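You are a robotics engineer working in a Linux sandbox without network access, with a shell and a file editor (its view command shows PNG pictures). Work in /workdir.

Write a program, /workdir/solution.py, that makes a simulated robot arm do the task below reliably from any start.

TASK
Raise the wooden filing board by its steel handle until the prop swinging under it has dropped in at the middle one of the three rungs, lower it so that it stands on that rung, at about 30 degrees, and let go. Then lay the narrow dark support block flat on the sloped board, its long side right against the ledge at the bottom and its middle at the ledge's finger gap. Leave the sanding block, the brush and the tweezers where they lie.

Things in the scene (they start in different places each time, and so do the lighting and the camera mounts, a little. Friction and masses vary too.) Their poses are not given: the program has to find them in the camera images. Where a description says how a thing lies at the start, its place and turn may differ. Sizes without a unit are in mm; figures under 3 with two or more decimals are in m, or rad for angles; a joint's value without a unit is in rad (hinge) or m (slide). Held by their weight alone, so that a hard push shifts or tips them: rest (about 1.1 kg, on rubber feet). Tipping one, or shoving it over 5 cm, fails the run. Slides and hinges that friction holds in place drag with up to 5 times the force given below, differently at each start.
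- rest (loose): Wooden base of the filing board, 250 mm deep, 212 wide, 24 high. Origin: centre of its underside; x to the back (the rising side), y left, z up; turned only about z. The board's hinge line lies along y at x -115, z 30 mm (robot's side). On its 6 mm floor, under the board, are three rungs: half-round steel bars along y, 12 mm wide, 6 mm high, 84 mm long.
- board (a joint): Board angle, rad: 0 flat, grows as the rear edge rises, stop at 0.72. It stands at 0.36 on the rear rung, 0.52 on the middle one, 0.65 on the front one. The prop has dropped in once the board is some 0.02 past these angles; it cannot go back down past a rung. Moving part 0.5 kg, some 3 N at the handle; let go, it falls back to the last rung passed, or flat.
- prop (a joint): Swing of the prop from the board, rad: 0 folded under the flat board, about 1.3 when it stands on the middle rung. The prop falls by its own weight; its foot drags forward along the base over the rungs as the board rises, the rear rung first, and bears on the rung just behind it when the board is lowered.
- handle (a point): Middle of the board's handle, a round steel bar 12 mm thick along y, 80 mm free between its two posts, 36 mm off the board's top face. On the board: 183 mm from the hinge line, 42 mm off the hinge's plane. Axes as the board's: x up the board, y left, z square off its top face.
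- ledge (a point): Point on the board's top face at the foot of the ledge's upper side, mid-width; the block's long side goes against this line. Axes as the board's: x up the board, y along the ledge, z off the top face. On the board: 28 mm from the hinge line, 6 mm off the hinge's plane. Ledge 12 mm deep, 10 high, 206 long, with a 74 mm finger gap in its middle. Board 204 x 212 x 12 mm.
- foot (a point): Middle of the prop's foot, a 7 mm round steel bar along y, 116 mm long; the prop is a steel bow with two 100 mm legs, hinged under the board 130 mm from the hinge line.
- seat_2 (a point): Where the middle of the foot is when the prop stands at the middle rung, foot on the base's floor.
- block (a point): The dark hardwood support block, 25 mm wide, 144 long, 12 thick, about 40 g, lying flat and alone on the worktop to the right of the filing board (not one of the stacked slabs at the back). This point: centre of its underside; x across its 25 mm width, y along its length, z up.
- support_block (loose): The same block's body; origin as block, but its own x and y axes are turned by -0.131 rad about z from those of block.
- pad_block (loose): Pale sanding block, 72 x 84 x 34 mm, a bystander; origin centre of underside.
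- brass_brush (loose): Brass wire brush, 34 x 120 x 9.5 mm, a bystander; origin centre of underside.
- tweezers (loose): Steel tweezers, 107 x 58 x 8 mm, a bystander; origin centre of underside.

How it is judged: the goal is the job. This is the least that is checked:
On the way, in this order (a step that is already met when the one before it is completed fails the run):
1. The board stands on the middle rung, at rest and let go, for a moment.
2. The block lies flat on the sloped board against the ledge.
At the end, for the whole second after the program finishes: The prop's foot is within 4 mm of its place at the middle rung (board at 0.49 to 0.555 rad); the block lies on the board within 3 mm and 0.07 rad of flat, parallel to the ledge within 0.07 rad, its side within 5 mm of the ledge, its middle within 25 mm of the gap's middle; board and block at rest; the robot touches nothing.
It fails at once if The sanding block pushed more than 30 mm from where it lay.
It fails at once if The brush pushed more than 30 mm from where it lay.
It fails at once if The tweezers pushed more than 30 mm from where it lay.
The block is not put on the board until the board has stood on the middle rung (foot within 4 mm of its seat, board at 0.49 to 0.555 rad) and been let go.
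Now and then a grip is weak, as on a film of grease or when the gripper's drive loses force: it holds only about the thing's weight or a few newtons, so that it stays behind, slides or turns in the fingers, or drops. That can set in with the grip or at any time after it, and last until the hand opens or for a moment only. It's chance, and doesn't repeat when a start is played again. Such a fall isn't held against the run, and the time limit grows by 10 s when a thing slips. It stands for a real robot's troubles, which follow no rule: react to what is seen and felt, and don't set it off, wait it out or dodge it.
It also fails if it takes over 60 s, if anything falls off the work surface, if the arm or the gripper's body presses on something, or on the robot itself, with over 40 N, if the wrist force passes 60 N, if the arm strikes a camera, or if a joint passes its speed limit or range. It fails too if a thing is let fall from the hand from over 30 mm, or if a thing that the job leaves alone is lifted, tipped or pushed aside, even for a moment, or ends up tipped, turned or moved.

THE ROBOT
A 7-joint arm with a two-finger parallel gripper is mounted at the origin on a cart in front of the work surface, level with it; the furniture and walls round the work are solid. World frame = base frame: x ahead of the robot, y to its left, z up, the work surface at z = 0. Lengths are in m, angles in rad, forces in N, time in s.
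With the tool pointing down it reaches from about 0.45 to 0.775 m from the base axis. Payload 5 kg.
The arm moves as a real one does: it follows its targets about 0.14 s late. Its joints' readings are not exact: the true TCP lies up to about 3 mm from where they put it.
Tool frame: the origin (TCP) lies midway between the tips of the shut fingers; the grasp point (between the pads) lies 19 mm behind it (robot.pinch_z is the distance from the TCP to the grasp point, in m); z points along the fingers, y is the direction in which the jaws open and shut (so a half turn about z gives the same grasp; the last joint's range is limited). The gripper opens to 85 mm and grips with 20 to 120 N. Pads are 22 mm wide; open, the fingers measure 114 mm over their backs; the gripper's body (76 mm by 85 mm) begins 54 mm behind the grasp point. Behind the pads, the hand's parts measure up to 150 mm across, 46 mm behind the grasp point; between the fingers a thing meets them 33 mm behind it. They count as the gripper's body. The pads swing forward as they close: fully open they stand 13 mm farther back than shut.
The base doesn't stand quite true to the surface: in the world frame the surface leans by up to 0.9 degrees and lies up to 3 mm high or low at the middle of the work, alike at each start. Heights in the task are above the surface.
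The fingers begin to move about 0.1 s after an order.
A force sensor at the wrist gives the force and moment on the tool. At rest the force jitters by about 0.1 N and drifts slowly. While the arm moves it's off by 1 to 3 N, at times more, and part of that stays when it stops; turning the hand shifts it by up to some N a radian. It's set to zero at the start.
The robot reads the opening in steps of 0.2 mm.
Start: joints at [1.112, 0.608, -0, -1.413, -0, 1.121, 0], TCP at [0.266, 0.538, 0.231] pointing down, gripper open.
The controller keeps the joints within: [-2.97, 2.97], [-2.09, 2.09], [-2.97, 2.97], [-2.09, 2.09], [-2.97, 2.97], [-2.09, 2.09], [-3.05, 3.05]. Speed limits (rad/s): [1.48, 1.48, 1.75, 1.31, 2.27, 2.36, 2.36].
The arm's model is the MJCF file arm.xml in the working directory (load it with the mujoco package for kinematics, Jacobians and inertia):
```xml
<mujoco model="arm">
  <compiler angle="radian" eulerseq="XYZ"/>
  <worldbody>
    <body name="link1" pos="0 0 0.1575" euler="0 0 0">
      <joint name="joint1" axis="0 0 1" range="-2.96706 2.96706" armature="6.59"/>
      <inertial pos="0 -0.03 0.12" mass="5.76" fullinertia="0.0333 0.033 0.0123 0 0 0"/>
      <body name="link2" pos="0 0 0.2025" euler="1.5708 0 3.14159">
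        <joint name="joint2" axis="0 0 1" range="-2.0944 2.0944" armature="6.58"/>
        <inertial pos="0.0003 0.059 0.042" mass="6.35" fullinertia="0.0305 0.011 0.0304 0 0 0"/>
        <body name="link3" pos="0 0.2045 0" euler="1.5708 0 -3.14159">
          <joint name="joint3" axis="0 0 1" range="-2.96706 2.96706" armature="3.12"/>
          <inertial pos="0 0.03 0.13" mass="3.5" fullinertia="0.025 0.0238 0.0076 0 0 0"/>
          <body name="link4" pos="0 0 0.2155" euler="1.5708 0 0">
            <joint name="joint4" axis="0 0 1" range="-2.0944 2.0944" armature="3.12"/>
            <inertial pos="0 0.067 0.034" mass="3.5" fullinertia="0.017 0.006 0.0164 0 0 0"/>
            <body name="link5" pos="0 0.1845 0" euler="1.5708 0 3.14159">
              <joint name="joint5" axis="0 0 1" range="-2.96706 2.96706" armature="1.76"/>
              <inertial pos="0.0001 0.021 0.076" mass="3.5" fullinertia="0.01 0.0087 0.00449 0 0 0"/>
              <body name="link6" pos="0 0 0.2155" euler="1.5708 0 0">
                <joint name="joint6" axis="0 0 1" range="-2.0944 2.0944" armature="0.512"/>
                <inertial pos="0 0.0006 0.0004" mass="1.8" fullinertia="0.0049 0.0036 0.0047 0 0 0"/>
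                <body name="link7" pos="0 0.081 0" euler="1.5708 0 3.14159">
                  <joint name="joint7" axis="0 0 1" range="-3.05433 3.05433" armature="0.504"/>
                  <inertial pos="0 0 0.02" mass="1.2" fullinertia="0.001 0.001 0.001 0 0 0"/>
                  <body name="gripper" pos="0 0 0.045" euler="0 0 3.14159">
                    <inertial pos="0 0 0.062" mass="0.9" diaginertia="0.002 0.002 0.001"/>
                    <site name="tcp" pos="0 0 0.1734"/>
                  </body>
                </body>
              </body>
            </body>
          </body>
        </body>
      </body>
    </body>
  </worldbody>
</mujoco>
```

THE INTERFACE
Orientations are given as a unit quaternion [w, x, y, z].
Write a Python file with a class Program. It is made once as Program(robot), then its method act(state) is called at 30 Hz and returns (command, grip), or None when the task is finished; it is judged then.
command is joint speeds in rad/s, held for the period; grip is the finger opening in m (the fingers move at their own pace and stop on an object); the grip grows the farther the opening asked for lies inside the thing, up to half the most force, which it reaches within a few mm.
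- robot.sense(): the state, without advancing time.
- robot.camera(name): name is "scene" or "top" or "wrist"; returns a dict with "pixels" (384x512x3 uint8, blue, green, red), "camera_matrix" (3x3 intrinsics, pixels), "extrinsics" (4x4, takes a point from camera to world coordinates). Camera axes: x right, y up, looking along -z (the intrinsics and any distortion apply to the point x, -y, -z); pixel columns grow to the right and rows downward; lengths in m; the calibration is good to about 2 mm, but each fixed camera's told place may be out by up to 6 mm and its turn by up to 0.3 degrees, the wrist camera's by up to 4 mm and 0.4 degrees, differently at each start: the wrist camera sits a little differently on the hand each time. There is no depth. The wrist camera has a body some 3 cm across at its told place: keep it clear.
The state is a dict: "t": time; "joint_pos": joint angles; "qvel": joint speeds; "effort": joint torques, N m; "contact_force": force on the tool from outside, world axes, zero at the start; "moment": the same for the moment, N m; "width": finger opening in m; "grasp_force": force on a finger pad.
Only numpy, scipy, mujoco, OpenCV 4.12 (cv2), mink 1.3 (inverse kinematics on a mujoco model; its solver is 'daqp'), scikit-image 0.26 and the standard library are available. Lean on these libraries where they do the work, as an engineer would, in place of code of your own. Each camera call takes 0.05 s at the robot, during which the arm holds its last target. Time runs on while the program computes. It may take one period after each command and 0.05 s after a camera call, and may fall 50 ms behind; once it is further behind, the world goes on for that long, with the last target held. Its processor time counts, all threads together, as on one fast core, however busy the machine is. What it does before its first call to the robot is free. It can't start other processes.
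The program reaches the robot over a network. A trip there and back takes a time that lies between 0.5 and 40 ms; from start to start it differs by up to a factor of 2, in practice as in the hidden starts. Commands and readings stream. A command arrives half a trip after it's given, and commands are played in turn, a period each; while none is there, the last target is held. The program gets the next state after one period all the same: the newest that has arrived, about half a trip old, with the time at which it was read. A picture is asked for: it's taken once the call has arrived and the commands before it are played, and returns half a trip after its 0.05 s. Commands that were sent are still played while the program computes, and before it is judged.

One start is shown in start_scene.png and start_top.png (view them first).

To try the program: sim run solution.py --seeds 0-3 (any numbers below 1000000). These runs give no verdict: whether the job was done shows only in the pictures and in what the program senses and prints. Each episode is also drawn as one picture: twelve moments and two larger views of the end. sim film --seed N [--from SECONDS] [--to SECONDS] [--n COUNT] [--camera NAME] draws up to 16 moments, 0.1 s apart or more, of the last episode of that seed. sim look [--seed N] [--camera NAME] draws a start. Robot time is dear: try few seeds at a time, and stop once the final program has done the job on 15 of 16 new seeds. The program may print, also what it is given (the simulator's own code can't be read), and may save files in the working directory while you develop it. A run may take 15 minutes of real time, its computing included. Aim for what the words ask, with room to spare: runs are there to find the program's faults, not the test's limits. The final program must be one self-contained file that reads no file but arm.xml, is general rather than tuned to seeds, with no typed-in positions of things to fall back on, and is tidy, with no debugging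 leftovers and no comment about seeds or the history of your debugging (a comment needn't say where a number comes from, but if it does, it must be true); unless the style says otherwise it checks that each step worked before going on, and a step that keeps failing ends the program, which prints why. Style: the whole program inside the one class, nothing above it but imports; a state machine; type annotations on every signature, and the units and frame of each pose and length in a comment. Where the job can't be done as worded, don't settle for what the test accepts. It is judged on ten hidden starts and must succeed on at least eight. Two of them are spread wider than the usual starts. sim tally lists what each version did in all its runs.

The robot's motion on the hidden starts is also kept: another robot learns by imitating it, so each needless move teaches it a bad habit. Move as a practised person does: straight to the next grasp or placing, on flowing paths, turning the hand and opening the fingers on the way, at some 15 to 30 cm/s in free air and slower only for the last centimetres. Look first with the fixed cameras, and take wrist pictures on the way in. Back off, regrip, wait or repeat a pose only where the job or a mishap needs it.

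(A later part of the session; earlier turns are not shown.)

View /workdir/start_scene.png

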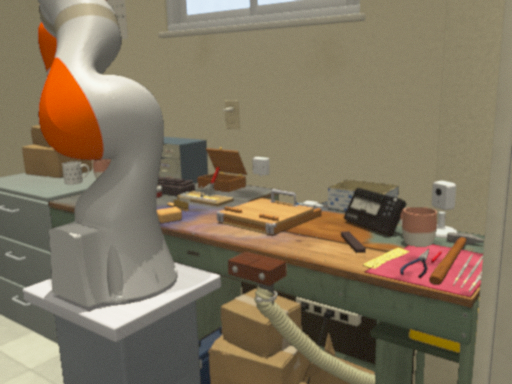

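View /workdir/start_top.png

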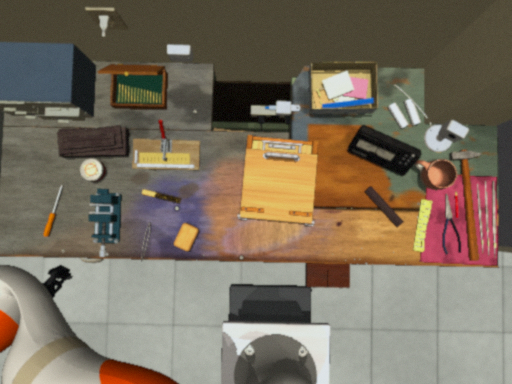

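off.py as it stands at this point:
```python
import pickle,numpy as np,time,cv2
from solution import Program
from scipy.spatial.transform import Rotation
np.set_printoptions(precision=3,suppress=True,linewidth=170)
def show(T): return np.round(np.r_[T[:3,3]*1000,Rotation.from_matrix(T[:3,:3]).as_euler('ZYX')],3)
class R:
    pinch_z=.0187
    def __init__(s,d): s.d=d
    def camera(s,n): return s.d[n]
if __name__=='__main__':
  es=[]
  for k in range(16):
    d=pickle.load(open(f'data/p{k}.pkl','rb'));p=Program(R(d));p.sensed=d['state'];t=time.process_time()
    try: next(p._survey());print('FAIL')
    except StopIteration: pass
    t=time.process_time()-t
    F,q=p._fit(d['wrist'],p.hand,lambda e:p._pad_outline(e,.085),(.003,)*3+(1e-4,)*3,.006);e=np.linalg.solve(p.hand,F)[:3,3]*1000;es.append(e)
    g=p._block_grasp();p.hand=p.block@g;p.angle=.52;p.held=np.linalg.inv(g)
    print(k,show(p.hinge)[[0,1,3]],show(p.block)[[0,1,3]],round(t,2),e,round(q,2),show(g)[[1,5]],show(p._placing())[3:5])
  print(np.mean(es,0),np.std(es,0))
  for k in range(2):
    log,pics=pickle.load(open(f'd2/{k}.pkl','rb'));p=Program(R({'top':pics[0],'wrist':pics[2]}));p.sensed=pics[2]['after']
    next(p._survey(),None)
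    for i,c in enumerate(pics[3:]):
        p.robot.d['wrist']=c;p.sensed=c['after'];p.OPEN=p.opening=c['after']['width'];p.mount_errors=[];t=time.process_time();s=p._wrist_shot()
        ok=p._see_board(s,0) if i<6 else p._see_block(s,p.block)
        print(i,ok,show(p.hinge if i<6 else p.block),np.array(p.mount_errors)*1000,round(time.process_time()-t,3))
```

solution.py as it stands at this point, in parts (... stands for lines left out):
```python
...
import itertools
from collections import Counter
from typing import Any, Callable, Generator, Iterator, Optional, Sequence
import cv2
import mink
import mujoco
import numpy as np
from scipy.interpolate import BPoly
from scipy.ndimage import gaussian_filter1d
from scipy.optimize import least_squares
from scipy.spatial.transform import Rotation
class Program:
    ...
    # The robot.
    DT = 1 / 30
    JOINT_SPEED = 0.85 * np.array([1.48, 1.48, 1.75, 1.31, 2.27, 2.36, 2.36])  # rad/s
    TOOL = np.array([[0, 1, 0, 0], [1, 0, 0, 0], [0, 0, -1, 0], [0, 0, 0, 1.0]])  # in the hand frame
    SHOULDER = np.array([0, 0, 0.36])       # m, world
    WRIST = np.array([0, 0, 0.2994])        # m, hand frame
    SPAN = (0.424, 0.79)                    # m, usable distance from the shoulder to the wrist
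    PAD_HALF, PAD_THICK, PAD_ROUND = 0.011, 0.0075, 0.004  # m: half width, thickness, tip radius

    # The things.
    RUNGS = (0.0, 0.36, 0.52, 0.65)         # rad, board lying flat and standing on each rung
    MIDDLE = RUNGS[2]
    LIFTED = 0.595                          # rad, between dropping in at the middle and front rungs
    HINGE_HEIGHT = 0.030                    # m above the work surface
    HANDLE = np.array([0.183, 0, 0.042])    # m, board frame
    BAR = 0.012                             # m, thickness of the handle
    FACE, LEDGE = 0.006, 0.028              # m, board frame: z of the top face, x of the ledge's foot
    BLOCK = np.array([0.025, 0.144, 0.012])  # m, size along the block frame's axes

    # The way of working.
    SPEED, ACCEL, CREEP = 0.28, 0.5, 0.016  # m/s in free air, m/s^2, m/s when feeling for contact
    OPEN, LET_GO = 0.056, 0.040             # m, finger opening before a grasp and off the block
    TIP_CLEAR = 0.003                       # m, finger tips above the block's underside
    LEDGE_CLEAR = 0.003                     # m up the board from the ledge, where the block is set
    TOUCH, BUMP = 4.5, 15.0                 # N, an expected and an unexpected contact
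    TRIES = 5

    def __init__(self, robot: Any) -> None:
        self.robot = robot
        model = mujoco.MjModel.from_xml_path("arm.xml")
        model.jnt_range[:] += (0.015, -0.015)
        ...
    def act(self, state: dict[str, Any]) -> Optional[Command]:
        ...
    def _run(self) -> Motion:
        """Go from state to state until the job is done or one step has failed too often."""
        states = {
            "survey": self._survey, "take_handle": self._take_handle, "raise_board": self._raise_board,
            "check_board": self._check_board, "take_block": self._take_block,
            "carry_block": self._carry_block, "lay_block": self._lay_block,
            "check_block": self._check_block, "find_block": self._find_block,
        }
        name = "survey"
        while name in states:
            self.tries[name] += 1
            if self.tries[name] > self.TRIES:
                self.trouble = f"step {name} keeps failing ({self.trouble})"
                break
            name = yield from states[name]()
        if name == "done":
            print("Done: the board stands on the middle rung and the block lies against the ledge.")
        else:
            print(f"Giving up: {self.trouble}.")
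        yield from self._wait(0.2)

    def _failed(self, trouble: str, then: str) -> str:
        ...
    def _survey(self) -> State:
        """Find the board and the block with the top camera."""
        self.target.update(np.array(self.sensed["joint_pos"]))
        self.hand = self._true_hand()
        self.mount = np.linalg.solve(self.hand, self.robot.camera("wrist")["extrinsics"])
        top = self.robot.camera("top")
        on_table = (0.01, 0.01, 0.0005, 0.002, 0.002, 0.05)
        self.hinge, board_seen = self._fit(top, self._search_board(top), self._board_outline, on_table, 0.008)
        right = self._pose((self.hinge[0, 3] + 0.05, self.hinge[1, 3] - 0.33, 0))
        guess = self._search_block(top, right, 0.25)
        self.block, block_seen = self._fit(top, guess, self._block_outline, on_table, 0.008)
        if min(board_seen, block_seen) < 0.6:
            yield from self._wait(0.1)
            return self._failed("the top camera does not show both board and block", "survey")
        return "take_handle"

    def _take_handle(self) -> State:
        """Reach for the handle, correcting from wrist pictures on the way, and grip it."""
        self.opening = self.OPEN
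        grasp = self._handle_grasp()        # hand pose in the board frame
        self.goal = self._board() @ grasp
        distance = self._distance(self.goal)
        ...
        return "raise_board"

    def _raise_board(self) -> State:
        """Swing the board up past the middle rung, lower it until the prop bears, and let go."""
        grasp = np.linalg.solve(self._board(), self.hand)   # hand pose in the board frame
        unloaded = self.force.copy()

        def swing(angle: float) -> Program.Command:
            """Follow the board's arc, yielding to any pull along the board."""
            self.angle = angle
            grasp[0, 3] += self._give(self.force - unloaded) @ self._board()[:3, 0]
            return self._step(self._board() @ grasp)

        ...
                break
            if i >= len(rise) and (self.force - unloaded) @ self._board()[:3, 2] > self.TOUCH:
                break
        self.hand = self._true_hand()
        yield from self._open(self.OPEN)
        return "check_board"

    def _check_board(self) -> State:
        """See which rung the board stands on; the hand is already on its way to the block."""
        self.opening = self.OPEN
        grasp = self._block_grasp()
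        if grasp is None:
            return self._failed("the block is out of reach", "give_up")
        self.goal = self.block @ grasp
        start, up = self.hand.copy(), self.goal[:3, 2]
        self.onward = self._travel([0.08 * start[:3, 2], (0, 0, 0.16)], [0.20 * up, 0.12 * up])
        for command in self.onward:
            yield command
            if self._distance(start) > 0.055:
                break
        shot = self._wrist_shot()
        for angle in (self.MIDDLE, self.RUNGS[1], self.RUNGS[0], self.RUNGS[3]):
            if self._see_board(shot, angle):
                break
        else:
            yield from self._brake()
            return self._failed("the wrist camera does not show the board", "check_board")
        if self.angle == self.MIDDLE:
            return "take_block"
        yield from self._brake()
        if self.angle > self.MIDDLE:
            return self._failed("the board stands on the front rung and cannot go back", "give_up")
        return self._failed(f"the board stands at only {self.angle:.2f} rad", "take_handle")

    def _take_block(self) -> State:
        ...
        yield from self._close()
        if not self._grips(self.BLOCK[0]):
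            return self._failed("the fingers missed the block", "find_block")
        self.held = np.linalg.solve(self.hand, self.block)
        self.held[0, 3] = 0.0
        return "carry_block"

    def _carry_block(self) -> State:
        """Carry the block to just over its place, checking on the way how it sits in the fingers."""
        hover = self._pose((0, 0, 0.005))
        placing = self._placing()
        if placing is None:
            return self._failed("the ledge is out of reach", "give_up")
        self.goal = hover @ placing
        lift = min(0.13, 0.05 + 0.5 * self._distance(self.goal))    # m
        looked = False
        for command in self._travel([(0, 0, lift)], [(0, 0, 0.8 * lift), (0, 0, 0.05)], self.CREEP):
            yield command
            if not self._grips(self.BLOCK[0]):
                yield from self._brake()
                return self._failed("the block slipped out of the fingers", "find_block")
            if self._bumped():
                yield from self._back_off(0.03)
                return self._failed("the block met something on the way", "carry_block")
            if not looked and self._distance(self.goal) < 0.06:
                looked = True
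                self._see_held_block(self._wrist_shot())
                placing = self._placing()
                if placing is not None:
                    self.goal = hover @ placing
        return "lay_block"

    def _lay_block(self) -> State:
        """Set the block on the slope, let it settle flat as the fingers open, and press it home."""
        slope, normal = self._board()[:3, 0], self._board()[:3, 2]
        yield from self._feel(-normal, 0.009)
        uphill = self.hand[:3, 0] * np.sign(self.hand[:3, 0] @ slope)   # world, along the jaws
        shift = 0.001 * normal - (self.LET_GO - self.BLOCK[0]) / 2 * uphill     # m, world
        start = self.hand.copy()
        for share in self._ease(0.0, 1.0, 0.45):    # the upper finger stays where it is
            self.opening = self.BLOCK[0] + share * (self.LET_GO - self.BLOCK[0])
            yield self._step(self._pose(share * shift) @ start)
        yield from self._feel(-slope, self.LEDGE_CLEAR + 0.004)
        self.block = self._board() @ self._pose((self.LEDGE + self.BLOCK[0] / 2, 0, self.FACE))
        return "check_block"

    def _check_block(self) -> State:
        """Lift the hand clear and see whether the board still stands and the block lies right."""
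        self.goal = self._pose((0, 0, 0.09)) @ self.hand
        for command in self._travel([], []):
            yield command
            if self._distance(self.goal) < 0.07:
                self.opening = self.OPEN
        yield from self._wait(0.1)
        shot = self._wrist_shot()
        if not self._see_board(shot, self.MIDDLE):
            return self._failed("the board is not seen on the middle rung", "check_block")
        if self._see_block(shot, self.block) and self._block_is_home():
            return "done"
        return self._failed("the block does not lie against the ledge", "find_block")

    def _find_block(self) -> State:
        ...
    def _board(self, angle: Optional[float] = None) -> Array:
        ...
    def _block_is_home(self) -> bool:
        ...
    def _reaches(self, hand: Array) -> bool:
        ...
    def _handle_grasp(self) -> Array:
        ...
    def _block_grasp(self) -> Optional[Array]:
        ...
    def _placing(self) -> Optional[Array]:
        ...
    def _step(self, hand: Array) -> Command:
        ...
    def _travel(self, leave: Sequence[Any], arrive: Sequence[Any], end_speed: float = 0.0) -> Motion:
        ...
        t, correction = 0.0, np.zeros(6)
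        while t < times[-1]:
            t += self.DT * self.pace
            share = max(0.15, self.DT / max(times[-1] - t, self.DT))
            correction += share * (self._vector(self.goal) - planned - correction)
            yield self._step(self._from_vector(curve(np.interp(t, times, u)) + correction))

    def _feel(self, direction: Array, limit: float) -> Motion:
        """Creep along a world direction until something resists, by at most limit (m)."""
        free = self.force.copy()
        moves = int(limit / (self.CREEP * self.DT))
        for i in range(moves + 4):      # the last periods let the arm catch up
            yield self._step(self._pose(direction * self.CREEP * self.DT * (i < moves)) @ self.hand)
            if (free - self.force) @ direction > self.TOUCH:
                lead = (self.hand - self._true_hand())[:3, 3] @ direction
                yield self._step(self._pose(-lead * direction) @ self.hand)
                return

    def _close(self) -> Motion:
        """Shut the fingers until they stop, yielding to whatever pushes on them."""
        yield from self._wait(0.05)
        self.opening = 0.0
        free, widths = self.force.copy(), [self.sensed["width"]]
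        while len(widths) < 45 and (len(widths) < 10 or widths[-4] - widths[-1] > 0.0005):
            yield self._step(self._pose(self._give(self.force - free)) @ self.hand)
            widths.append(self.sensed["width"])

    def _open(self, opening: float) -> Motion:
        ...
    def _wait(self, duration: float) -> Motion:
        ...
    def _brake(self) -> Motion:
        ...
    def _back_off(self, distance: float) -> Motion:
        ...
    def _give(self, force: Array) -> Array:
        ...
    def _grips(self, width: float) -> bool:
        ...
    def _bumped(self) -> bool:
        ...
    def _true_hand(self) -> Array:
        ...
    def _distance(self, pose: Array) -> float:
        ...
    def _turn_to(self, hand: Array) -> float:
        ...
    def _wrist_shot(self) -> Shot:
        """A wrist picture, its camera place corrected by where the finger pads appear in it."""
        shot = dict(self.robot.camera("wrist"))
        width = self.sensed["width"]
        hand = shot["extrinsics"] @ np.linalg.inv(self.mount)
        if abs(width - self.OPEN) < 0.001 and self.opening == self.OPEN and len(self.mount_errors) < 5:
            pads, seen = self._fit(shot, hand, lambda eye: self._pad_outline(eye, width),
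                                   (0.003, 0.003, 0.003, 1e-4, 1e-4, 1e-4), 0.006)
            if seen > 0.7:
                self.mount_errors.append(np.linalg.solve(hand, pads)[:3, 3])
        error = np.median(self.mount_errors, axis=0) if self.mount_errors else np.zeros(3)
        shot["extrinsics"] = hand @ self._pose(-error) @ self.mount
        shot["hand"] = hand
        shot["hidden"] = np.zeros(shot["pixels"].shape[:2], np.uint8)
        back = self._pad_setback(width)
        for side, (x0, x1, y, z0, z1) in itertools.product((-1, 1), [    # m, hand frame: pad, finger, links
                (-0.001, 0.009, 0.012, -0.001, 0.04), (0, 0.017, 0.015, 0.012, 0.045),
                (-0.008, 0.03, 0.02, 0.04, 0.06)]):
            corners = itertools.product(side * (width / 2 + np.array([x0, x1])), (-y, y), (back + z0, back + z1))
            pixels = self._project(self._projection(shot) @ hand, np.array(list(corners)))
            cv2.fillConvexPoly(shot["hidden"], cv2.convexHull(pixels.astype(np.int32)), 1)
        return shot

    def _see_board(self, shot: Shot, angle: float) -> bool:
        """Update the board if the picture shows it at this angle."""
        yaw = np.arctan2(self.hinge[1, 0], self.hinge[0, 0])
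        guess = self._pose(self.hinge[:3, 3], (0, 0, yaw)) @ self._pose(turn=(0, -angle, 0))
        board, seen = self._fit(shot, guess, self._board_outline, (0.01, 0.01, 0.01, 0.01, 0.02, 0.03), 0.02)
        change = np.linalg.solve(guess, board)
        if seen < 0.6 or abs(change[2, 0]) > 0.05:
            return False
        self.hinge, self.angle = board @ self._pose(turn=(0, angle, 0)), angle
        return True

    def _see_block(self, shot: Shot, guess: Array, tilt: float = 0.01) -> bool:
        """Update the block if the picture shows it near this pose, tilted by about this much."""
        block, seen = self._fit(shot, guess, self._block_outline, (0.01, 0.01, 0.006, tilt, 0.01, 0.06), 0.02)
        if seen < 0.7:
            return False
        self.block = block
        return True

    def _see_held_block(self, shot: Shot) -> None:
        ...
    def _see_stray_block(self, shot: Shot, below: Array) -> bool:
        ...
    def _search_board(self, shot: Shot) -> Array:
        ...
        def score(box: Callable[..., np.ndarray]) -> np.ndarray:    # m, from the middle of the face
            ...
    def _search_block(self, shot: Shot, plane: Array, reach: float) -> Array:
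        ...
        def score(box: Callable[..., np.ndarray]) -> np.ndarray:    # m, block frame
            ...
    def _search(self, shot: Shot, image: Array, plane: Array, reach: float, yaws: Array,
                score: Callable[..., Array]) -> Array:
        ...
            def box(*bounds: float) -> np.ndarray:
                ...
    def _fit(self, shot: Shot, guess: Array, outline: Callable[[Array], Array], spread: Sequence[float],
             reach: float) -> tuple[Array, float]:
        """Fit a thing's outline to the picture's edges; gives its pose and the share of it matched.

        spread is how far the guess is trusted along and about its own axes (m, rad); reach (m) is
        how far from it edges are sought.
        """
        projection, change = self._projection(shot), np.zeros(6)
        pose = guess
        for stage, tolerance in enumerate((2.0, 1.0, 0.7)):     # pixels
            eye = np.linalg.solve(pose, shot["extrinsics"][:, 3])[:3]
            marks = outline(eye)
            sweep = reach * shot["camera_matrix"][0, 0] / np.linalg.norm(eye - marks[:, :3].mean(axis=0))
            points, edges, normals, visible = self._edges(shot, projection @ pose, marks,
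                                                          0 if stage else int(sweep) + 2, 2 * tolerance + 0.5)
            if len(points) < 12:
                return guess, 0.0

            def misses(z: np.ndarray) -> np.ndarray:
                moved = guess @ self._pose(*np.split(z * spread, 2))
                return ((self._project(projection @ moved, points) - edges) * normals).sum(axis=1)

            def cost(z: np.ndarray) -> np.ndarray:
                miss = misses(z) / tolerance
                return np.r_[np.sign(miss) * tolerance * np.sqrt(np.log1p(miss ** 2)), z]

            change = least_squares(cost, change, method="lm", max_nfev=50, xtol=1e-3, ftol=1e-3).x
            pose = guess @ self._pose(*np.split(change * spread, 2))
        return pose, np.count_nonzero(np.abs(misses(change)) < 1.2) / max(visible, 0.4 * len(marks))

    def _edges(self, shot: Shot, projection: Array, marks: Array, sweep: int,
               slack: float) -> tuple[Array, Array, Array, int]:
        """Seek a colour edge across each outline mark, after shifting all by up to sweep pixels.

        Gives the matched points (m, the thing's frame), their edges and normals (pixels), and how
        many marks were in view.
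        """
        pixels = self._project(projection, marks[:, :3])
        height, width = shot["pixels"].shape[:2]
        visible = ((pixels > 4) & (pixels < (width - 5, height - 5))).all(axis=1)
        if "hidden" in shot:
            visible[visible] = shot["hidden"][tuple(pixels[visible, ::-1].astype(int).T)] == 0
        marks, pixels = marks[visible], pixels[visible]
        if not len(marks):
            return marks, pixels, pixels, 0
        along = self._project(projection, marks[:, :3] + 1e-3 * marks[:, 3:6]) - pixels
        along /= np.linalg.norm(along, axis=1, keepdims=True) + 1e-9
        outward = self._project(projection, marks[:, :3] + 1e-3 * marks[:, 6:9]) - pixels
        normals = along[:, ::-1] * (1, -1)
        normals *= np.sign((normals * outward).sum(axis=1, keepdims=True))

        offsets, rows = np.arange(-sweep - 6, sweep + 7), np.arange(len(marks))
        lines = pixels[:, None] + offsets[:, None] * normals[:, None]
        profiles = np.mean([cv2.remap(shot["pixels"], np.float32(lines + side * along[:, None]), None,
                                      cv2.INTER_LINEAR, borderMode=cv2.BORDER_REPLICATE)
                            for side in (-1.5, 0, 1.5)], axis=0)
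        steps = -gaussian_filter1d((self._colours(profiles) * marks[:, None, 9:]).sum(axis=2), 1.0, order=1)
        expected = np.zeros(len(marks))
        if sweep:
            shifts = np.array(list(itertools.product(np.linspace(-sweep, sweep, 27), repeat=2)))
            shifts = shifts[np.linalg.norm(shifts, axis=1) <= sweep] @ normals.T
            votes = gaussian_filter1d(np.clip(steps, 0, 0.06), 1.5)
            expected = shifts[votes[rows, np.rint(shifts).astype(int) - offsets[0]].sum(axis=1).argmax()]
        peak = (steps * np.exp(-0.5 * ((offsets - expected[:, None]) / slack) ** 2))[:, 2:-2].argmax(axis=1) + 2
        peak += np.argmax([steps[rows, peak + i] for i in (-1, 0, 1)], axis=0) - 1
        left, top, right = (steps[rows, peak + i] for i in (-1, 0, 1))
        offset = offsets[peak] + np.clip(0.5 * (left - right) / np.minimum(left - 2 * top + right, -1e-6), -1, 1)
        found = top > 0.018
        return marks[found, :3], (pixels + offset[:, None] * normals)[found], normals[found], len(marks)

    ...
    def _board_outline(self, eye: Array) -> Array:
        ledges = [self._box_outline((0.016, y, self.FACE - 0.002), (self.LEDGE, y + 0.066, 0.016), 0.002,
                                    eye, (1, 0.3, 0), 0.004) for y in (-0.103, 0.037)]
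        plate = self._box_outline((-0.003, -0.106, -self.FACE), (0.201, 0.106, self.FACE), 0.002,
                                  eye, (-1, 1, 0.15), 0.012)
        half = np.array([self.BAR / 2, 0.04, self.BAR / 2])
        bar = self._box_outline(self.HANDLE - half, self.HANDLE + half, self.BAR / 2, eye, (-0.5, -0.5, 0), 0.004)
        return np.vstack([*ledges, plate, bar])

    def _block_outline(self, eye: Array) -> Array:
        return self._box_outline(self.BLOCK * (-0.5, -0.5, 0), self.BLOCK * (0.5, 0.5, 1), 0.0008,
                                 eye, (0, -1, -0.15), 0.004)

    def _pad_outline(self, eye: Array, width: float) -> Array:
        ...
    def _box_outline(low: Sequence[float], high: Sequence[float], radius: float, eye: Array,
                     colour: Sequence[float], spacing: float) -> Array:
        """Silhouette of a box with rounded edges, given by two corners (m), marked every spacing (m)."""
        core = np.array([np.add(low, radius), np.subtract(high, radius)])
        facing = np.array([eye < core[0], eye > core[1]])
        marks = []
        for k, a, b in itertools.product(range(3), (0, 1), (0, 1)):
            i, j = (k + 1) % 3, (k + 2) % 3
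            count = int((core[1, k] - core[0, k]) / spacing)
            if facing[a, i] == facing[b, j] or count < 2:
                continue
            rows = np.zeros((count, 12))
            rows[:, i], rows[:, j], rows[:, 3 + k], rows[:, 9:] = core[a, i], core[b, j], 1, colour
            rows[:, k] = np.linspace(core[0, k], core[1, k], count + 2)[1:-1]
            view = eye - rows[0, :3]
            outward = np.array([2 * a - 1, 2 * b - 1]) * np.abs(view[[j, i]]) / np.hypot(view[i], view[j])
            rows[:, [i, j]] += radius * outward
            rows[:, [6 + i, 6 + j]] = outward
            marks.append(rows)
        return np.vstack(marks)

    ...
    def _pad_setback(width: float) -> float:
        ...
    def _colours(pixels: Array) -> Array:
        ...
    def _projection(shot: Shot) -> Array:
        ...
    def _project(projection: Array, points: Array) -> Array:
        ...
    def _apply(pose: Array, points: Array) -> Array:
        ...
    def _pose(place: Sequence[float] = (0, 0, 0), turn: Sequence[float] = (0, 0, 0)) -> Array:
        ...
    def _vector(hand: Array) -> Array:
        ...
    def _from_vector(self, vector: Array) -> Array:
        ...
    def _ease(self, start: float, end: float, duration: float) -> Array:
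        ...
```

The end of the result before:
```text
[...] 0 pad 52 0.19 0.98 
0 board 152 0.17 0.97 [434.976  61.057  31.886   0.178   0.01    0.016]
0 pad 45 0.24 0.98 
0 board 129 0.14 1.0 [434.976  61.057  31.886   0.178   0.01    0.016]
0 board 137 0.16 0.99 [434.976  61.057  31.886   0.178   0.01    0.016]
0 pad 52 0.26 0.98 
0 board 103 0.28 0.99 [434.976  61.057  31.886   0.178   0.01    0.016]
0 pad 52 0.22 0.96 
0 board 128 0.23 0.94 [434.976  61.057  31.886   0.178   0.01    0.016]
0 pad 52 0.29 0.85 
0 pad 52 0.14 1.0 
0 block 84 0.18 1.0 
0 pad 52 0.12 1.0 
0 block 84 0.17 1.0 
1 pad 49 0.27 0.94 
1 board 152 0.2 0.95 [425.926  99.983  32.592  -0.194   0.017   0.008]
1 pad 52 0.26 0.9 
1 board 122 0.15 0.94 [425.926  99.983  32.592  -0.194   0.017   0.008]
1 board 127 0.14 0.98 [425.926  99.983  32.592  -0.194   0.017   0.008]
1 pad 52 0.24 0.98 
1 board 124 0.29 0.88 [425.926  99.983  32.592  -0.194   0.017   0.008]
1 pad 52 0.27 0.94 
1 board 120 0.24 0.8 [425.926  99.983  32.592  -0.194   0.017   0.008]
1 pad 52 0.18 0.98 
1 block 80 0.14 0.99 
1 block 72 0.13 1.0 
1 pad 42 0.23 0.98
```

```bash
cd /workdir; python3 - <<'E'
s=open('solution.py').read()
def rp(a,b):
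    global s
    assert s.count(a)==1,a
    s=s.replace(a,b)
rp('''(0.016, y, self.FACE - 0.002), (self.LEDGE, y + 0.066, 0.016), 0.002,
                                    eye, (1, 0.3, 0), 0.004) for y in (-0.103, 0.037)]
        plate = self._box_outline((-0.003, -0.106, -self.FACE), (0.201, 0.106, self.FACE), 0.002,
                                  eye, (-1, 1, 0.15), 0.012)''','''(0.016, y, self.FACE - 0.002), (self.LEDGE, y + 0.066, 0.016), 0.003,
                                    eye, (1, 0.3, 0), (0.001, 0.004, 1)) for y in (-0.103, 0.037)]
        plate = self._box_outline((-0.003, -0.106, self.FACE - 0.004), (0.2, 0.106, self.FACE), 0.002,
                                  eye, (-0.7, 0.7, 0.25), (0.006, 0.012, 1))''')
rp('''self.BAR / 2, eye, (-0.5, -0.5, 0), 0.004)''','''self.BAR / 2,
                                eye, (-0.5, -0.5, 0), (1, 0.004, 1))''')
rp("eye, (0, -1, -0.15), 0.004)","eye, (0, -1, -0.15), (0.002, 0.004, 0.004))")
rp('''spacing: float) -> Array:
        """Silhouette of a box with rounded edges, given by two corners (m), marked every spacing (m)."""''','''spacing: Sequence[float]) -> Array:
        """Silhouette of a rounded box between two corners (m), with a mark spacing (m) for each axis."""''')
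rp("/ spacing)","/ spacing[k])")
rp("enumerate((2.0, 1.0, 0.7))","enumerate((3.5, 2.0, 1.0, 0.7))")
rp('''            shifts = np.array(list(itertools.product(np.linspace(-sweep, sweep, 27), repeat=2)))
            shifts = shifts[np.linalg.norm(shifts, axis=1) <= sweep] @ normals.T
            votes = gaussian_filter1d(np.clip(steps, 0, 0.06), 1.5)
''','''            shifts = np.mgrid[-sweep:sweep:2, -sweep:sweep:2].reshape(2, -1).T
            shifts = shifts[np.linalg.norm(shifts, axis=1) <= sweep] @ normals.T
            votes = gaussian_filter1d(np.clip(steps, 0, 0.06), 2.5)
''')
rp("PAD_HALF, PAD_THICK, PAD_ROUND = 0.011, 0.0075, 0.004","PAD_HALF, PAD_THICK, PAD_ROUND = 0.011, 0.007, 0.004")
open('solution.py','w').write(s)
E
cat > stress.py <<'E'
import glob,sys
from off import *
rng=np.random.default_rng(0)
for f in sorted(glob.glob('logs/*.pkl'))[:int(sys.argv[1])]:
    log,pics,mount,errs=pickle.load(open(f,'rb'));p=Program(R({}));p.mount=mount;p.mount_errors=(errs*5)[:5]
    H=None
    for c in pics[2:]:
        if c['name']!='wrist' or c['state'] not in('_take_handle','_check_board','_carry_block','_check_block'):continue
        p.robot.d['wrist']=c;p.sensed=c['sensed'];s=p._wrist_shot();a=0 if c['state']=='_take_handle' else .52
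        if H is None:H=pics[1]['fits'][0][2]
        out=[];t=time.process_time()
        for i in range(12):
            g=H@p._pose(rng.uniform(-1,1,3)*(.005,.005,.003),rng.uniform(-1,1,3)*(.01,.015,.015))@p._pose(turn=(0,-a,0))
            T,q=p._fit(s,g,p._board_outline,(0.01,0.01,0.01,0.015,0.025,0.03),.02);out.append(np.r_[show(T@p._pose(turn=(0,a,0))),q])
        t=(time.process_time()-t)/12
        out=np.array(out);m=np.median(out,0);wrong=[p._fit(s,H@p._pose(turn=(0,-b,0)),p._board_outline,(0.01,0.01,0.01,0.015,0.025,0.03),.02) for b in p.RUNGS if b!=a]
        print('%-13s'%c['state'],m,'bad',(np.abs(out-m)[:,:3].max(1)>1.5).sum(),'qmin %.2f'%out[:,6].min(),'wrong',[(round(q,2),round(float(-show(T)[4]),2)) for T,q in wrong],'%.3f'%t)
        if c['state']=='_take_handle':H=p._from_vector(m[:6]*(1e-3,1e-3,1e-3,1,1,1))
E
python3 stress.py 9
```

```text
_take_handle  [422.993  98.243  32.282  -0.195   0.024   0.      0.881] bad 0 qmin 0.87 wrong [(np.float64(0.61), 0.31), (np.float64(0.54), 0.47), (np.float64(0.63), 0.7)] 0.029
_take_handle  [424.487  99.273  34.341  -0.197   0.034  -0.002   0.913] bad 0 qmin 0.91 wrong [(np.float64(0.9), -0.03), (np.float64(0.72), 0.47), (np.float64(0.69), 0.68)] 0.031
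_check_board  [425.745  99.575  32.582  -0.197   0.023   0.002   0.862] bad 1 qmin 0.76 wrong [(np.float64(0.85), 0.49), (np.float64(0.49), 0.4), (np.float64(0.86), 0.5)] 0.032
_carry_block  [425.587  98.738  31.746  -0.199   0.057  -0.013   0.688] bad 0 qmin 0.68 wrong [(np.float64(0.56), -0.05), (np.float64(0.6), 0.39), (np.float64(0.58), 0.54)] 0.028
_check_block  [424.71   98.931  31.752  -0.204   0.054  -0.011   0.677] bad 0 qmin 0.67 wrong [(np.float64(0.34), -0.01), (np.float64(0.67), 0.4), (np.float64(0.64), 0.51)] 0.035
_check_block  [424.457  98.661  31.909  -0.195   0.034   0.009   0.802] bad 0 qmin 0.80 wrong [(np.float64(0.35), 0.02), (np.float64(0.76), 0.45), (np.float64(0.8), 0.49)] 0.030
_check_block  [423.433  98.578  31.587  -0.195   0.036   0.009   0.83 ] bad 0 qmin 0.82 wrong [(np.float64(0.49), -0.01), (np.float64(0.83), 0.48), (np.float64(0.82), 0.49)] 0.028
_take_handle  [433.521  59.507  33.146   0.181   0.016   0.      0.881] bad 0 qmin 0.87 wrong [(np.float64(0.44), 0.37), (np.float64(0.52), 0.53), (np.float64(0.59), 0.69)] 0.034
_take_handle  [434.497  59.418  33.032   0.176   0.022   0.005   0.913] bad 0 qmin 0.90 wrong [(np.float64(0.91), -0.02), (np.float64(0.76), 0.56), (np.float64(0.73), 0.69)] 0.038
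_check_board  [434.345  59.868  31.723   0.176   0.017   0.005   0.881] bad 0 qmin 0.88 wrong [(np.float64(0.34), 0.02), (np.float64(0.88), 0.5), (np.float64(0.89), 0.5)] 0.039
_carry_block  [430.865  60.347  31.046   0.174   0.011   0.014   0.594] bad 12 qmin 0.47 wrong [(np.float64(0.35), 0.01), (np.float64(0.62), 0.35), (np.float64(0.63), 0.57)] 0.038
_check_block  [434.365  60.567  30.733   0.175   0.012   0.013   0.852] bad 0 qmin 0.85 wrong [(np.float64(0.26), -0.03), (np.float64(0.86), 0.5), (np.float64(0.85), 0.51)] 0.038
```

```bash
cd /workdir; cat > nud.py <<'E'
import sys
from off import *
for tag in sys.argv[1:]:
    log,pics,mount,errs=pickle.load(open(f'logs/{tag}.pkl','rb'));p=Program(R({}))
    B=[f[2] for c in pics if c['state'] in('_check_board','_raise_board') for f in c['fits'] if 'board' in f[0]][-1]
    for l in [l for l in log if l[1]=='_lay_block'][::3]:
        h=np.linalg.solve(B,l[5]);w=l[0]['width'];s=np.sign(h[0,0]);z=p._pad_setback(w)
        print('%.2f'%l[0]['t'],p._apply(h,np.array([[s*w/2,0,z],[s*(w/2+.007),0,z]]))[:,[0,2]].ravel()*1e3-(53,6,53,6),l[0]['contact_force']@B[:3,:3],round(w*1e3,1))
E
python3 nud.py 432_066 431_099; sim film --seed 1 --from 13.1 --to 14.7 --n 12 --camera wrist
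```

```text
12.82 [ 8.935 12.949 15.485 10.481] [-2.966  2.73   0.474] 23.3
12.93 [ 6.979  9.251 13.53   6.783] [-2.059  2.644  0.539] 23.3
13.03 [ 6.423  7.245 12.974  4.779] [-3.015  2.761  1.078] 23.3
13.12 [ 6.313  5.561 12.864  3.095] [-2.311  3.152  0.914] 23.3
13.22 [ 6.291  3.941 12.842  1.476] [-2.273  2.439  0.768] 23.3
13.32 [ 6.262  2.412 12.813 -0.055] [-0.061  3.215 21.626] 23.3
13.43 [ 6.295  1.552 12.845 -0.918] [ 2.988  3.096 51.787] 23.3
13.53 [ 6.961  2.103 13.511 -0.366] [-3.009  2.659 16.207] 25.3
13.62 [ 7.171  2.515 13.72   0.043] [-5.483  1.914  6.531] 28.5
13.72 [ 7.869  2.999 14.42   0.532] [-2.513  2.511  0.724] 33.0
13.82 [ 8.266  3.681 14.818  1.216] [-2.48   2.382  0.182] 37.4
13.93 [ 8.107  4.238 14.659  1.773] [-2.456  2.886  1.094] 39.8
14.03 [ 6.879  4.469 13.431  2.004] [-2.625  2.453  0.872] 40.0
14.12 [ 5.337  4.528 11.889  2.062] [-2.279  2.713  0.896] 40.0
14.22 [ 3.742  4.543 10.294  2.078] [-2.269  2.645  1.749] 40.0
14.32 [2.144 4.547 8.695 2.081] [-2.615  2.925  1.433] 40.0
11.50 [ 8.93  13.238 15.43  10.639] [-2.137 -0.314 -2.145] 23.3
11.60 [ 6.691  9.556 13.191  6.958] [-1.384 -0.12  -0.063] 23.3
11.70 [ 6.029  7.471 12.529  4.873] [-0.928 -0.499  0.286] 23.3
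11.80 [ 5.886  5.765 12.386  3.168] [-0.784 -0.087  0.297] 23.3
11.90 [ 5.853  4.138 12.353  1.541] [-0.535 -0.26  -0.249] 23.3
12.00 [ 5.847  2.533 12.347 -0.064] [-0.738 -0.358 -0.38 ] 23.3
12.10 [ 5.848  0.938 12.348 -1.659] [-0.981 -0.077 -0.422] 23.3
12.20 [ 5.826 -0.042 12.326 -2.639] [-0.588 -0.227 -0.004] 23.3
12.30 [ 6.256 -0.401 12.756 -2.998] [-0.907  0.1   -0.063] 24.4
12.40 [ 7.034 -0.429 13.535 -3.026] [-1.383  0.119  0.12 ] 27.6
12.50 [ 7.473  0.001 13.973 -2.596] [-0.741  0.544  0.238] 31.9
12.60 [ 7.86   0.657 14.36  -1.94 ] [-0.409  0.592  0.51 ] 36.6
12.70 [ 7.871  1.281 14.372 -1.316] [-0.661 -0.445  0.273] 39.6
12.80 [ 6.808  1.599 13.309 -0.997] [-0.752  0.206  0.468] 40.0
12.90 [ 5.306  1.686 11.806 -0.911] [-0.759  0.012  0.074] 40.0
13.00 [ 3.726  1.705 10.226 -0.891] [-0.353 -0.547  0.184] 40.0
13.10 [ 2.13   1.711  8.63  -0.886] [-0.55   0.368  0.01 ] 40.0
picture: /workdir/pics/part_0_1.png
```

View /workdir/pics/part_0_1.png

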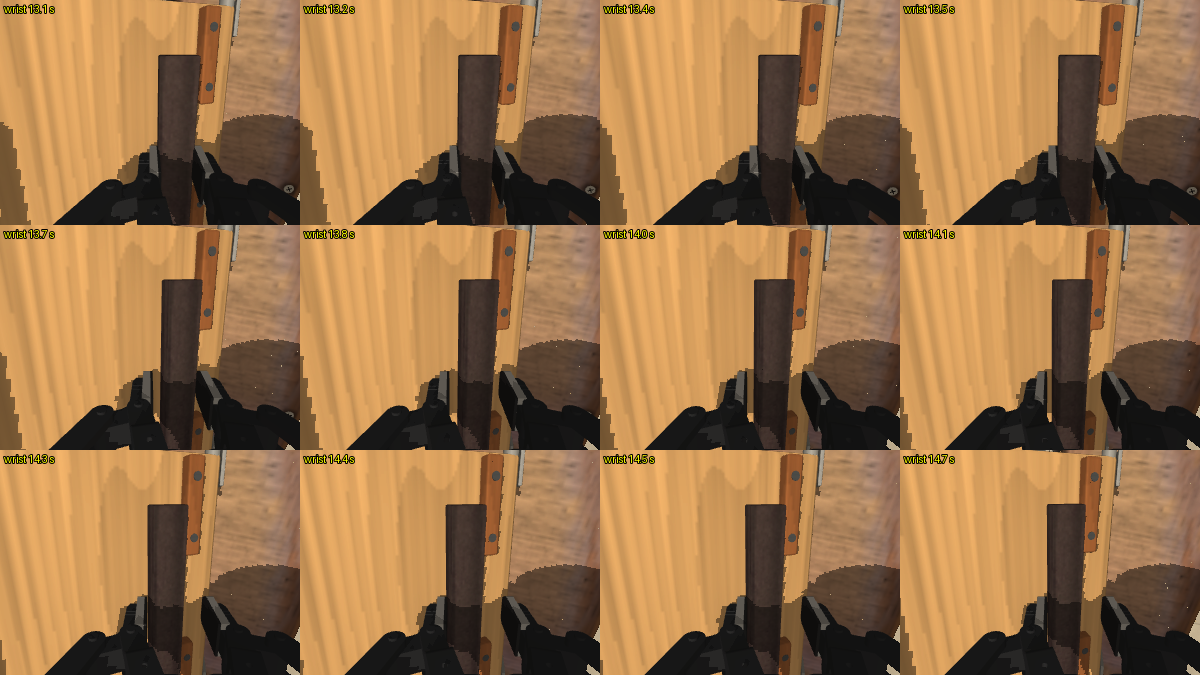

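```bash
cd /workdir; cat > ed.py <<'E'
s=open('solution.py').read()
def rp(a,b):
    global s
    assert s.count(a)==1,(s.count(a),a)
    s=s.replace(a,b)
def between(a,b,new):
    global s
    i=s.index(a);j=s.index(b,i);s=s[:i]+new+s[j:]
def save(): open('solution.py','w').write(s)
E
python3 - <<'E'
from ed import *
rp("LIFTED = 0.595 ","LIFTED = 0.59  ")
rp("    SPEED, ACCEL, CREEP = 0.28, 0.5, 0.016  # m/s in free air, m/s^2, m/s when feeling for contact\n",
"""    SPEED, ACCEL = 0.28, 0.5                # m/s and m/s^2 in free air
    SLOW, CREEP = 0.014, 0.006              # m/s where a contact is possible, and where it is due
""")
rp("    TOUCH, BUMP = 4.5, 15.0 ","    HOVER = 0.003                           # m off the board, where feeling for it begins\n    TOUCH, BUMP = 3.0, 15.0 ")
between("        def swing(angle","    def _check_board",'''        def follow(angle: float) -> Program.Command:
            """Keep to the board's arc, yielding to any pull along the board."""
            self.angle = angle
            grasp[0, 3] += self._give(self.force - unloaded) @ self._board()[:3, 0]
            return self._step(self._board() @ grasp)

        for angle in self._ease(self.angle, self.LIFTED, 0.5 + 1.3 * (self.LIFTED - self.angle)):
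            yield follow(angle)
            if not self._grips(self.BAR):
                break
        # If the handle has slid in the fingers, the prop bears early, or only at the rear rung.
        while self._grips(self.BAR) and self.angle > self.RUNGS[1] - 0.03:
            if (self.force - unloaded) @ self._board()[:3, 2] > self.TOUCH:
                break
            speed = self.CREEP if -0.03 < self.angle - self.MIDDLE < 0.002 else self.SLOW
            yield follow(self.angle - speed * self.DT / np.linalg.norm(self.HANDLE))
        if not self._grips(self.BAR):
            self._failed("the handle slipped out of the fingers", "check_board")
        self.hand = self._pose(0.001 * self._board()[:3, 2]) @ self._true_hand()
        yield from self._open(self.OPEN)
        return "check_board"

''')
rp("[0.08 * start[:3, 2], (0, 0, 0.16)], [0.20 * up, 0.12 * up]","[0.07 * start[:3, 2], (0, 0, 0.11)], [0.18 * up, 0.11 * up]")
between("        shot = self._wrist_shot()\n        for angle in (self.MIDDLE","            yield from self._brake()\n            return self._failed(\"the wrist","""        shot = self._wrist_shot()
        if not any(self._see_board(shot, angle) for angle in (self.MIDDLE, *self.RUNGS[:2], self.RUNGS[3])):
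""")
rp("hover = self._pose((0, 0, 0.005))","hover = self._pose(self.HOVER * self._board()[:3, 2])")
between("        yield from self._feel(-normal","        self.block = self._board() @ self._pose((self.LEDGE + self.BLOCK[0] / 2",'''        yield from self._feel(-normal, self.HOVER + 0.004, self.CREEP)
        start = self.hand.copy()
        uphill = start[:3, 0] * np.sign(start[:3, 0] @ slope)           # world, along the jaws
        tip = start[:3, 3] + self.BLOCK[0] / 2 * uphill                 # m, world: the upper finger
        room = (tip - self._board()[:3, 3]) @ slope - self.LEDGE - self.BLOCK[0]    # m it has to go
        shift = -(self.LET_GO - self.BLOCK[0]) / 2 * uphill - (room - 0.002) * slope    # m, world
        for share in self._ease(0.0, 1.0, 0.45):    # the upper finger follows the block downhill
            self.opening = self.BLOCK[0] + share * (self.LET_GO - self.BLOCK[0])
            yield self._step(self._pose(share * shift) @ start)
        yield from self._feel(-slope, 0.004, self.CREEP)
''')
rp("self.goal = self._pose((0, 0, 0.09)) @ self.hand\n        for command in self._travel([], []):","self.goal = self._pose((0.025, 0, 0.11)) @ self.hand\n        for command in self._travel([(0, 0, 0.04)], []):")
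rp("if self._distance(self.goal) < 0.07:\n                self.opening","if self._distance(self.goal) < 0.095:\n                self.opening")
between("        if not self._see_board(shot, self.MIDDLE):","        return self._failed(\"the block does not",'''        seen = self._see_block(shot, self.block)
        if seen:
            self._hide(shot, self.block, self.BLOCK * (-0.6, -0.52, 0), self.BLOCK * (0.6, 0.52, 1))
            if not self._see_board(shot, self.MIDDLE):
                return self._failed("the board is not seen on the middle rung", "check_block")
        if seen and self._block_is_home():
            return "done"
''')
between("    def _feel(","    def _close",'''    def _feel(self, direction: Array, limit: float, speed: float) -> Motion:
        """Go along a world direction at this speed (m/s) until something resists, or by limit (m)."""
        free = self.force.copy()
        moves = int(limit / (speed * self.DT))
        for i in range(moves + 4):      # the last periods let the arm catch up
            yield self._step(self._pose(direction * speed * self.DT * (i < moves)) @ self.hand)
            if (free - self.force) @ direction > self.TOUCH:
                lead = (self.hand - self._true_hand())[:3, 3] @ direction   # m, of the targets
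                yield self._step(self._pose(-(lead + 0.001) * direction) @ self.hand)
                return

''')
rp("        yield from self._wait(0.05)\n","")
between("        back = self._pad_setback(width)\n","    def _see_board",'''        back = self._pad_setback(width)
        for side, (x0, x1, y, z0, z1) in itertools.product((-1, 1), [    # m, hand frame: pad, finger, links
                (-0.001, 0.009, 0.012, -0.001, 0.04), (0, 0.017, 0.015, 0.012, 0.045),
                (-0.008, 0.03, 0.02, 0.04, 0.06)]):
            self._hide(shot, hand, (side * (width / 2 + x0), -y, back + z0), (side * (width / 2 + x1), y, back + z1))
        return shot

    def _hide(self, shot: Shot, frame: Array, low: Sequence[float], high: Sequence[float]) -> None:
        """Mark the pixels covered by the box between two corners (m, in the frame with this pose)."""
        pixels = self._project(self._projection(shot) @ frame, np.array(list(itertools.product(*zip(low, high)))))
        cv2.fillConvexPoly(shot["hidden"], cv2.convexHull(pixels.astype(np.int32)), 1)

''')
between("        yaw = np.arctan2(self.hinge[1, 0]","        self.hinge, self.angle = board",'''        guess = self._board(angle)
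        board, seen = self._fit(shot, guess, self._board_outline, (0.01, 0.01, 0.01, 0.015, 0.025, 0.03), 0.02)
        if seen < 0.55 or abs(np.linalg.solve(guess, board)[2, 0]) > 0.065:
            return False
''')
rp("        if seen < 0.7:\n            return False\n        self.block","        if seen < 0.78:\n            return False\n        self.block")
rp('''gives its pose and the share of it matched.
''','''gives its pose and how well it matches.

        The match is the share of marks that lie on an edge, in the part of the thing that does worst.''')
rp("points, edges, normals, visible = self._edges","visible, found, edges, normals = self._edges")
rp("            if len(points) < 12:\n                return guess, 0.0\n","            if len(edges) < 12 or len(visible) < 0.3 * len(marks):\n                return guess, 0.0\n            points = visible[found, :3]\n")
rp("        return pose, np.count_nonzero(np.abs(misses(change)) < 1.2) / max(visible, 0.4 * len(marks))\n",'''        found[found] = np.abs(misses(change)) < 1.2
        parts = [found[visible[:, 9] == colour] for colour in np.unique(visible[:, 9])]
        return pose, min(float(part.mean()) for part in parts if len(part) >= 6 or len(parts) > 3)
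'''.replace(" or len(parts) > 3",""))
rp("tuple[Array, Array, Array, int]","tuple[Array, Array, Array, Array]")
rp('''        Gives the matched points (m, the thing's frame), their edges and normals (pixels), and how
        many marks were in view.''','''        Gives the marks in view, which of them have an edge, and those edges and their normals (pixels).''')
rp("return marks, pixels, pixels, 0","return marks, visible[:0], pixels, pixels")
rp("return marks[found, :3], (pixels + offset[:, None] * normals)[found], normals[found], len(marks)","return marks, found, (pixels + offset[:, None] * normals)[found], normals[found]")
rp("len(visible) < 0.3 * len(marks)","len(visible) < max(18, 0.3 * len(marks))")
rp("if min(board_seen, block_seen) < 0.6","if min(board_seen, block_seen) < 0.5")
save()
E
sed -i 's/(round(q,2),/(round(float(q),2),/' stress.py; python3 stress.py 9; sed -i "s/round(t,2),e,round(q,2)/round(t,2),[round(p._fit(d['top'],T,o,(.01,.01,.0005,.002,.002,.05),.008)[1],2) for T,o in((p.hinge,p._board_outline),(p.block,p._block_outline))]/" off.py; python3 off.py
```

```text
_take_handle  [422.993  98.243  32.282  -0.195   0.024   0.      0.81 ] bad 0 qmin 0.79 wrong [(0.0, 0.31), (0.0, 0.47), (0.05, 0.7)] 0.034
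_take_handle  [424.487  99.273  34.341  -0.197   0.034  -0.002   0.821] bad 0 qmin 0.81 wrong [(0.81, -0.03), (0.55, 0.47), (0.2, 0.68)] 0.034
_check_board  [425.745  99.575  32.582  -0.197   0.023   0.002   0.746] bad 1 qmin 0.58 wrong [(0.72, 0.49), (0.4, 0.4), (0.73, 0.5)] 0.034
_carry_block  [426.942  99.791  35.804  -0.198   0.034   0.001   0.   ] bad 12 qmin 0.00 wrong [(0.0, -0.05), (0.0, 0.33), (0.0, 0.62)] 0.004
_check_block  [424.71   98.931  31.752  -0.204   0.054  -0.011   0.627] bad 0 qmin 0.62 wrong [(0.0, -0.01), (0.62, 0.4), (0.61, 0.51)] 0.039
_check_block  [424.457  98.661  31.909  -0.195   0.034   0.009   0.767] bad 0 qmin 0.76 wrong [(0.0, 0.02), (0.71, 0.45), (0.77, 0.49)] 0.036
_check_block  [423.433  98.578  31.587  -0.195   0.036   0.009   0.762] bad 0 qmin 0.75 wrong [(0.23, -0.01), (0.75, 0.48), (0.76, 0.49)] 0.034
_take_handle  [433.521  59.507  33.146   0.181   0.016   0.      0.857] bad 0 qmin 0.86 wrong [(0.0, 0.37), (0.0, 0.53), (0.47, 0.69)] 0.035
_take_handle  [434.497  59.418  33.032   0.176   0.022   0.005   0.844] bad 0 qmin 0.82 wrong [(0.86, -0.02), (0.56, 0.56), (0.18, 0.69)] 0.033
_check_board  [434.345  59.868  31.723   0.176   0.017   0.005   0.746] bad 0 qmin 0.75 wrong [(0.07, 0.02), (0.75, 0.5), (0.76, 0.5)] 0.034
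_carry_block  [430.865  60.347  31.046   0.174   0.011   0.014   0.415] bad 12 qmin 0.05 wrong [(0.0, 0.01), (0.42, 0.35), (0.4, 0.57)] 0.035
_check_block  [434.365  60.567  30.733   0.175   0.012   0.013   0.774] bad 0 qmin 0.77 wrong [(0.0, -0.03), (0.77, 0.5), (0.76, 0.51)] 0.035
0 [431.803  99.979  -0.197] [ 448.154 -113.628    0.27 ] 0.18 [0.86, 0.94] [0. 0.] [-0.197 -0.18 ]
1 [433.012  66.435   0.179] [ 478.826 -260.724    1.735] 0.15 [0.87, 1.0] [0. 0.] [-2.963  0.14 ]
2 [448.508 117.016  -0.165] [ 451.651 -203.178    0.371] 0.15 [0.88, 0.98] [0. 0.] [-0.165 -0.24 ]
3 [454.91  -28.552   0.037] [ 402.186 -218.985    0.016] 0.17 [0.89, 0.98] [0. 0.] [ 0.037 -0.2  ]
4 [431.578  62.475  -0.169] [ 449.356 -170.603    2.119] 0.15 [0.87, 0.98] [0. 0.] [-0.169 -0.14 ]
5 [457.856  21.646  -0.084] [ 404.078 -296.361    0.861] 0.15 [0.87, 0.98] [0. 0.] [3.057 0.22 ]
6 [419.637  34.768  -0.046] [ 403.582 -277.431    0.29 ] 0.14 [0.92, 0.96] [0. 0.] [-0.046 -0.1  ]
7 [437.198  95.946  -0.107] [ 510.103 -318.609    1.904] 0.17 [0.87, 0.98] [0. 0.] [-0.107 -0.18 ]
8 [477.534  33.064   0.114] [ 505.253 -295.599    0.557] 0.16 [0.88, 0.97] [0. 0.] [ 0.114 -0.28 ]
9 [483.34   28.883   0.105] [ 466.111 -159.967    1.711] 0.15 [0.84, 0.98] [0. 0.] [ 0.105 -0.3  ]
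10 [444.238  68.722  -0.141] [ 527.096 -236.418    2.609] 0.17 [0.87, 0.99] [0. 0.] [-0.141 -0.2  ]
11 [431.209 120.145  -0.19 ] [ 428.708 -225.162    2.022] 0.16 [0.87, 1.0] [0. 0.] [-0.19 -0.18]
12 [437.616 118.306  -0.136] [ 467.851 -203.1      2.427] 0.18 [0.85, 0.98] [0. 0.] [-0.136 -0.2  ]
13 [460.75   83.725  -0.095] [ 463.919 -215.      -0.042] 0.17 [0.92, 0.99] [0. 0.] [-0.095 -0.26 ]
14 [426.175  73.177   0.146] [ 517.353 -147.351    2.073] 0.19 [0.91, 0.95] [0. 0.] [ 0.146 -0.12 ]
15 [431.51  122.663  -0.184] [ 485.587 -186.309    1.014] 0.18 [0.87, 1.0] [0. 0.] [2.957 0.2  ]
[-1.233 -0.735  1.391] [1.648 1.487 1.604]
0 False [433.012  66.435  30.029   0.179  -0.      0.   ] [[-3.865 -2.188  0.717]] 0.052
1 True [433.183  60.284  33.458   0.17    0.021   0.003] [[-3.829 -1.913  1.125]] 0.051
2 True [433.927  59.304  32.854   0.176   0.023   0.004] [[-3.828 -2.084  1.016]] 0.044
3 True [434.035  59.138  32.354   0.176   0.023   0.004] [[-3.824 -1.969  1.45 ]] 0.056
4 True [434.507  59.598  32.753   0.175   0.023   0.004] [[-3.838 -1.911  1.521]] 0.043
5 True [434.411  59.241  32.178   0.174   0.025   0.011] [[-3.859 -1.904  1.529]] 0.041
6 True [ 479.101 -269.1     -4.067    1.739    0.       0.005] [[-3.8   -2.233  0.703]] 0.052
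7 True [ 479.645 -268.351   -4.204    1.732    0.005    0.007] [[-3.726 -2.042  1.074]] 0.045
8 True [ 480.133 -268.624   -4.026    1.732    0.01     0.01 ] [[-3.718 -1.94   1.205]] 0.05
0 True [424.97  104.159  41.066  -0.201  -0.015   0.008] [[ 0.219 -2.78   1.277]] 0.053
1 True [423.574  98.863  34.061  -0.199   0.03    0.003] [[ 0.199 -2.667  1.505]] 0.052
2 True [423.873  99.27   34.163  -0.197   0.03    0.   ] [[ 0.266 -2.842  1.185]] 0.052
3 True [423.987  98.922  33.651  -0.197   0.031  -0.003] [[ 0.173 -2.397  2.014]] 0.055
4 True [424.651  99.331  34.444  -0.197   0.034  -0.003] [[ 0.177 -2.574  1.771]] 0.056
5 True [424.539  98.627  34.438  -0.199   0.046   0.003] [[ 0.234 -2.543  1.54 ]] 0.055
6 True [ 442.376 -114.653   -4.499    0.281    0.001   -0.001] [[ 0.349 -2.542  1.321]] 0.048
7 True [ 442.896 -113.743   -3.407    0.282    0.002    0.002] [[ 0.296 -2.566  1.383]] 0.046
8 True [ 443.628 -113.853   -2.322    0.282    0.003    0.005] [[ 0.241 -2.124  1.053]] 0.051
```

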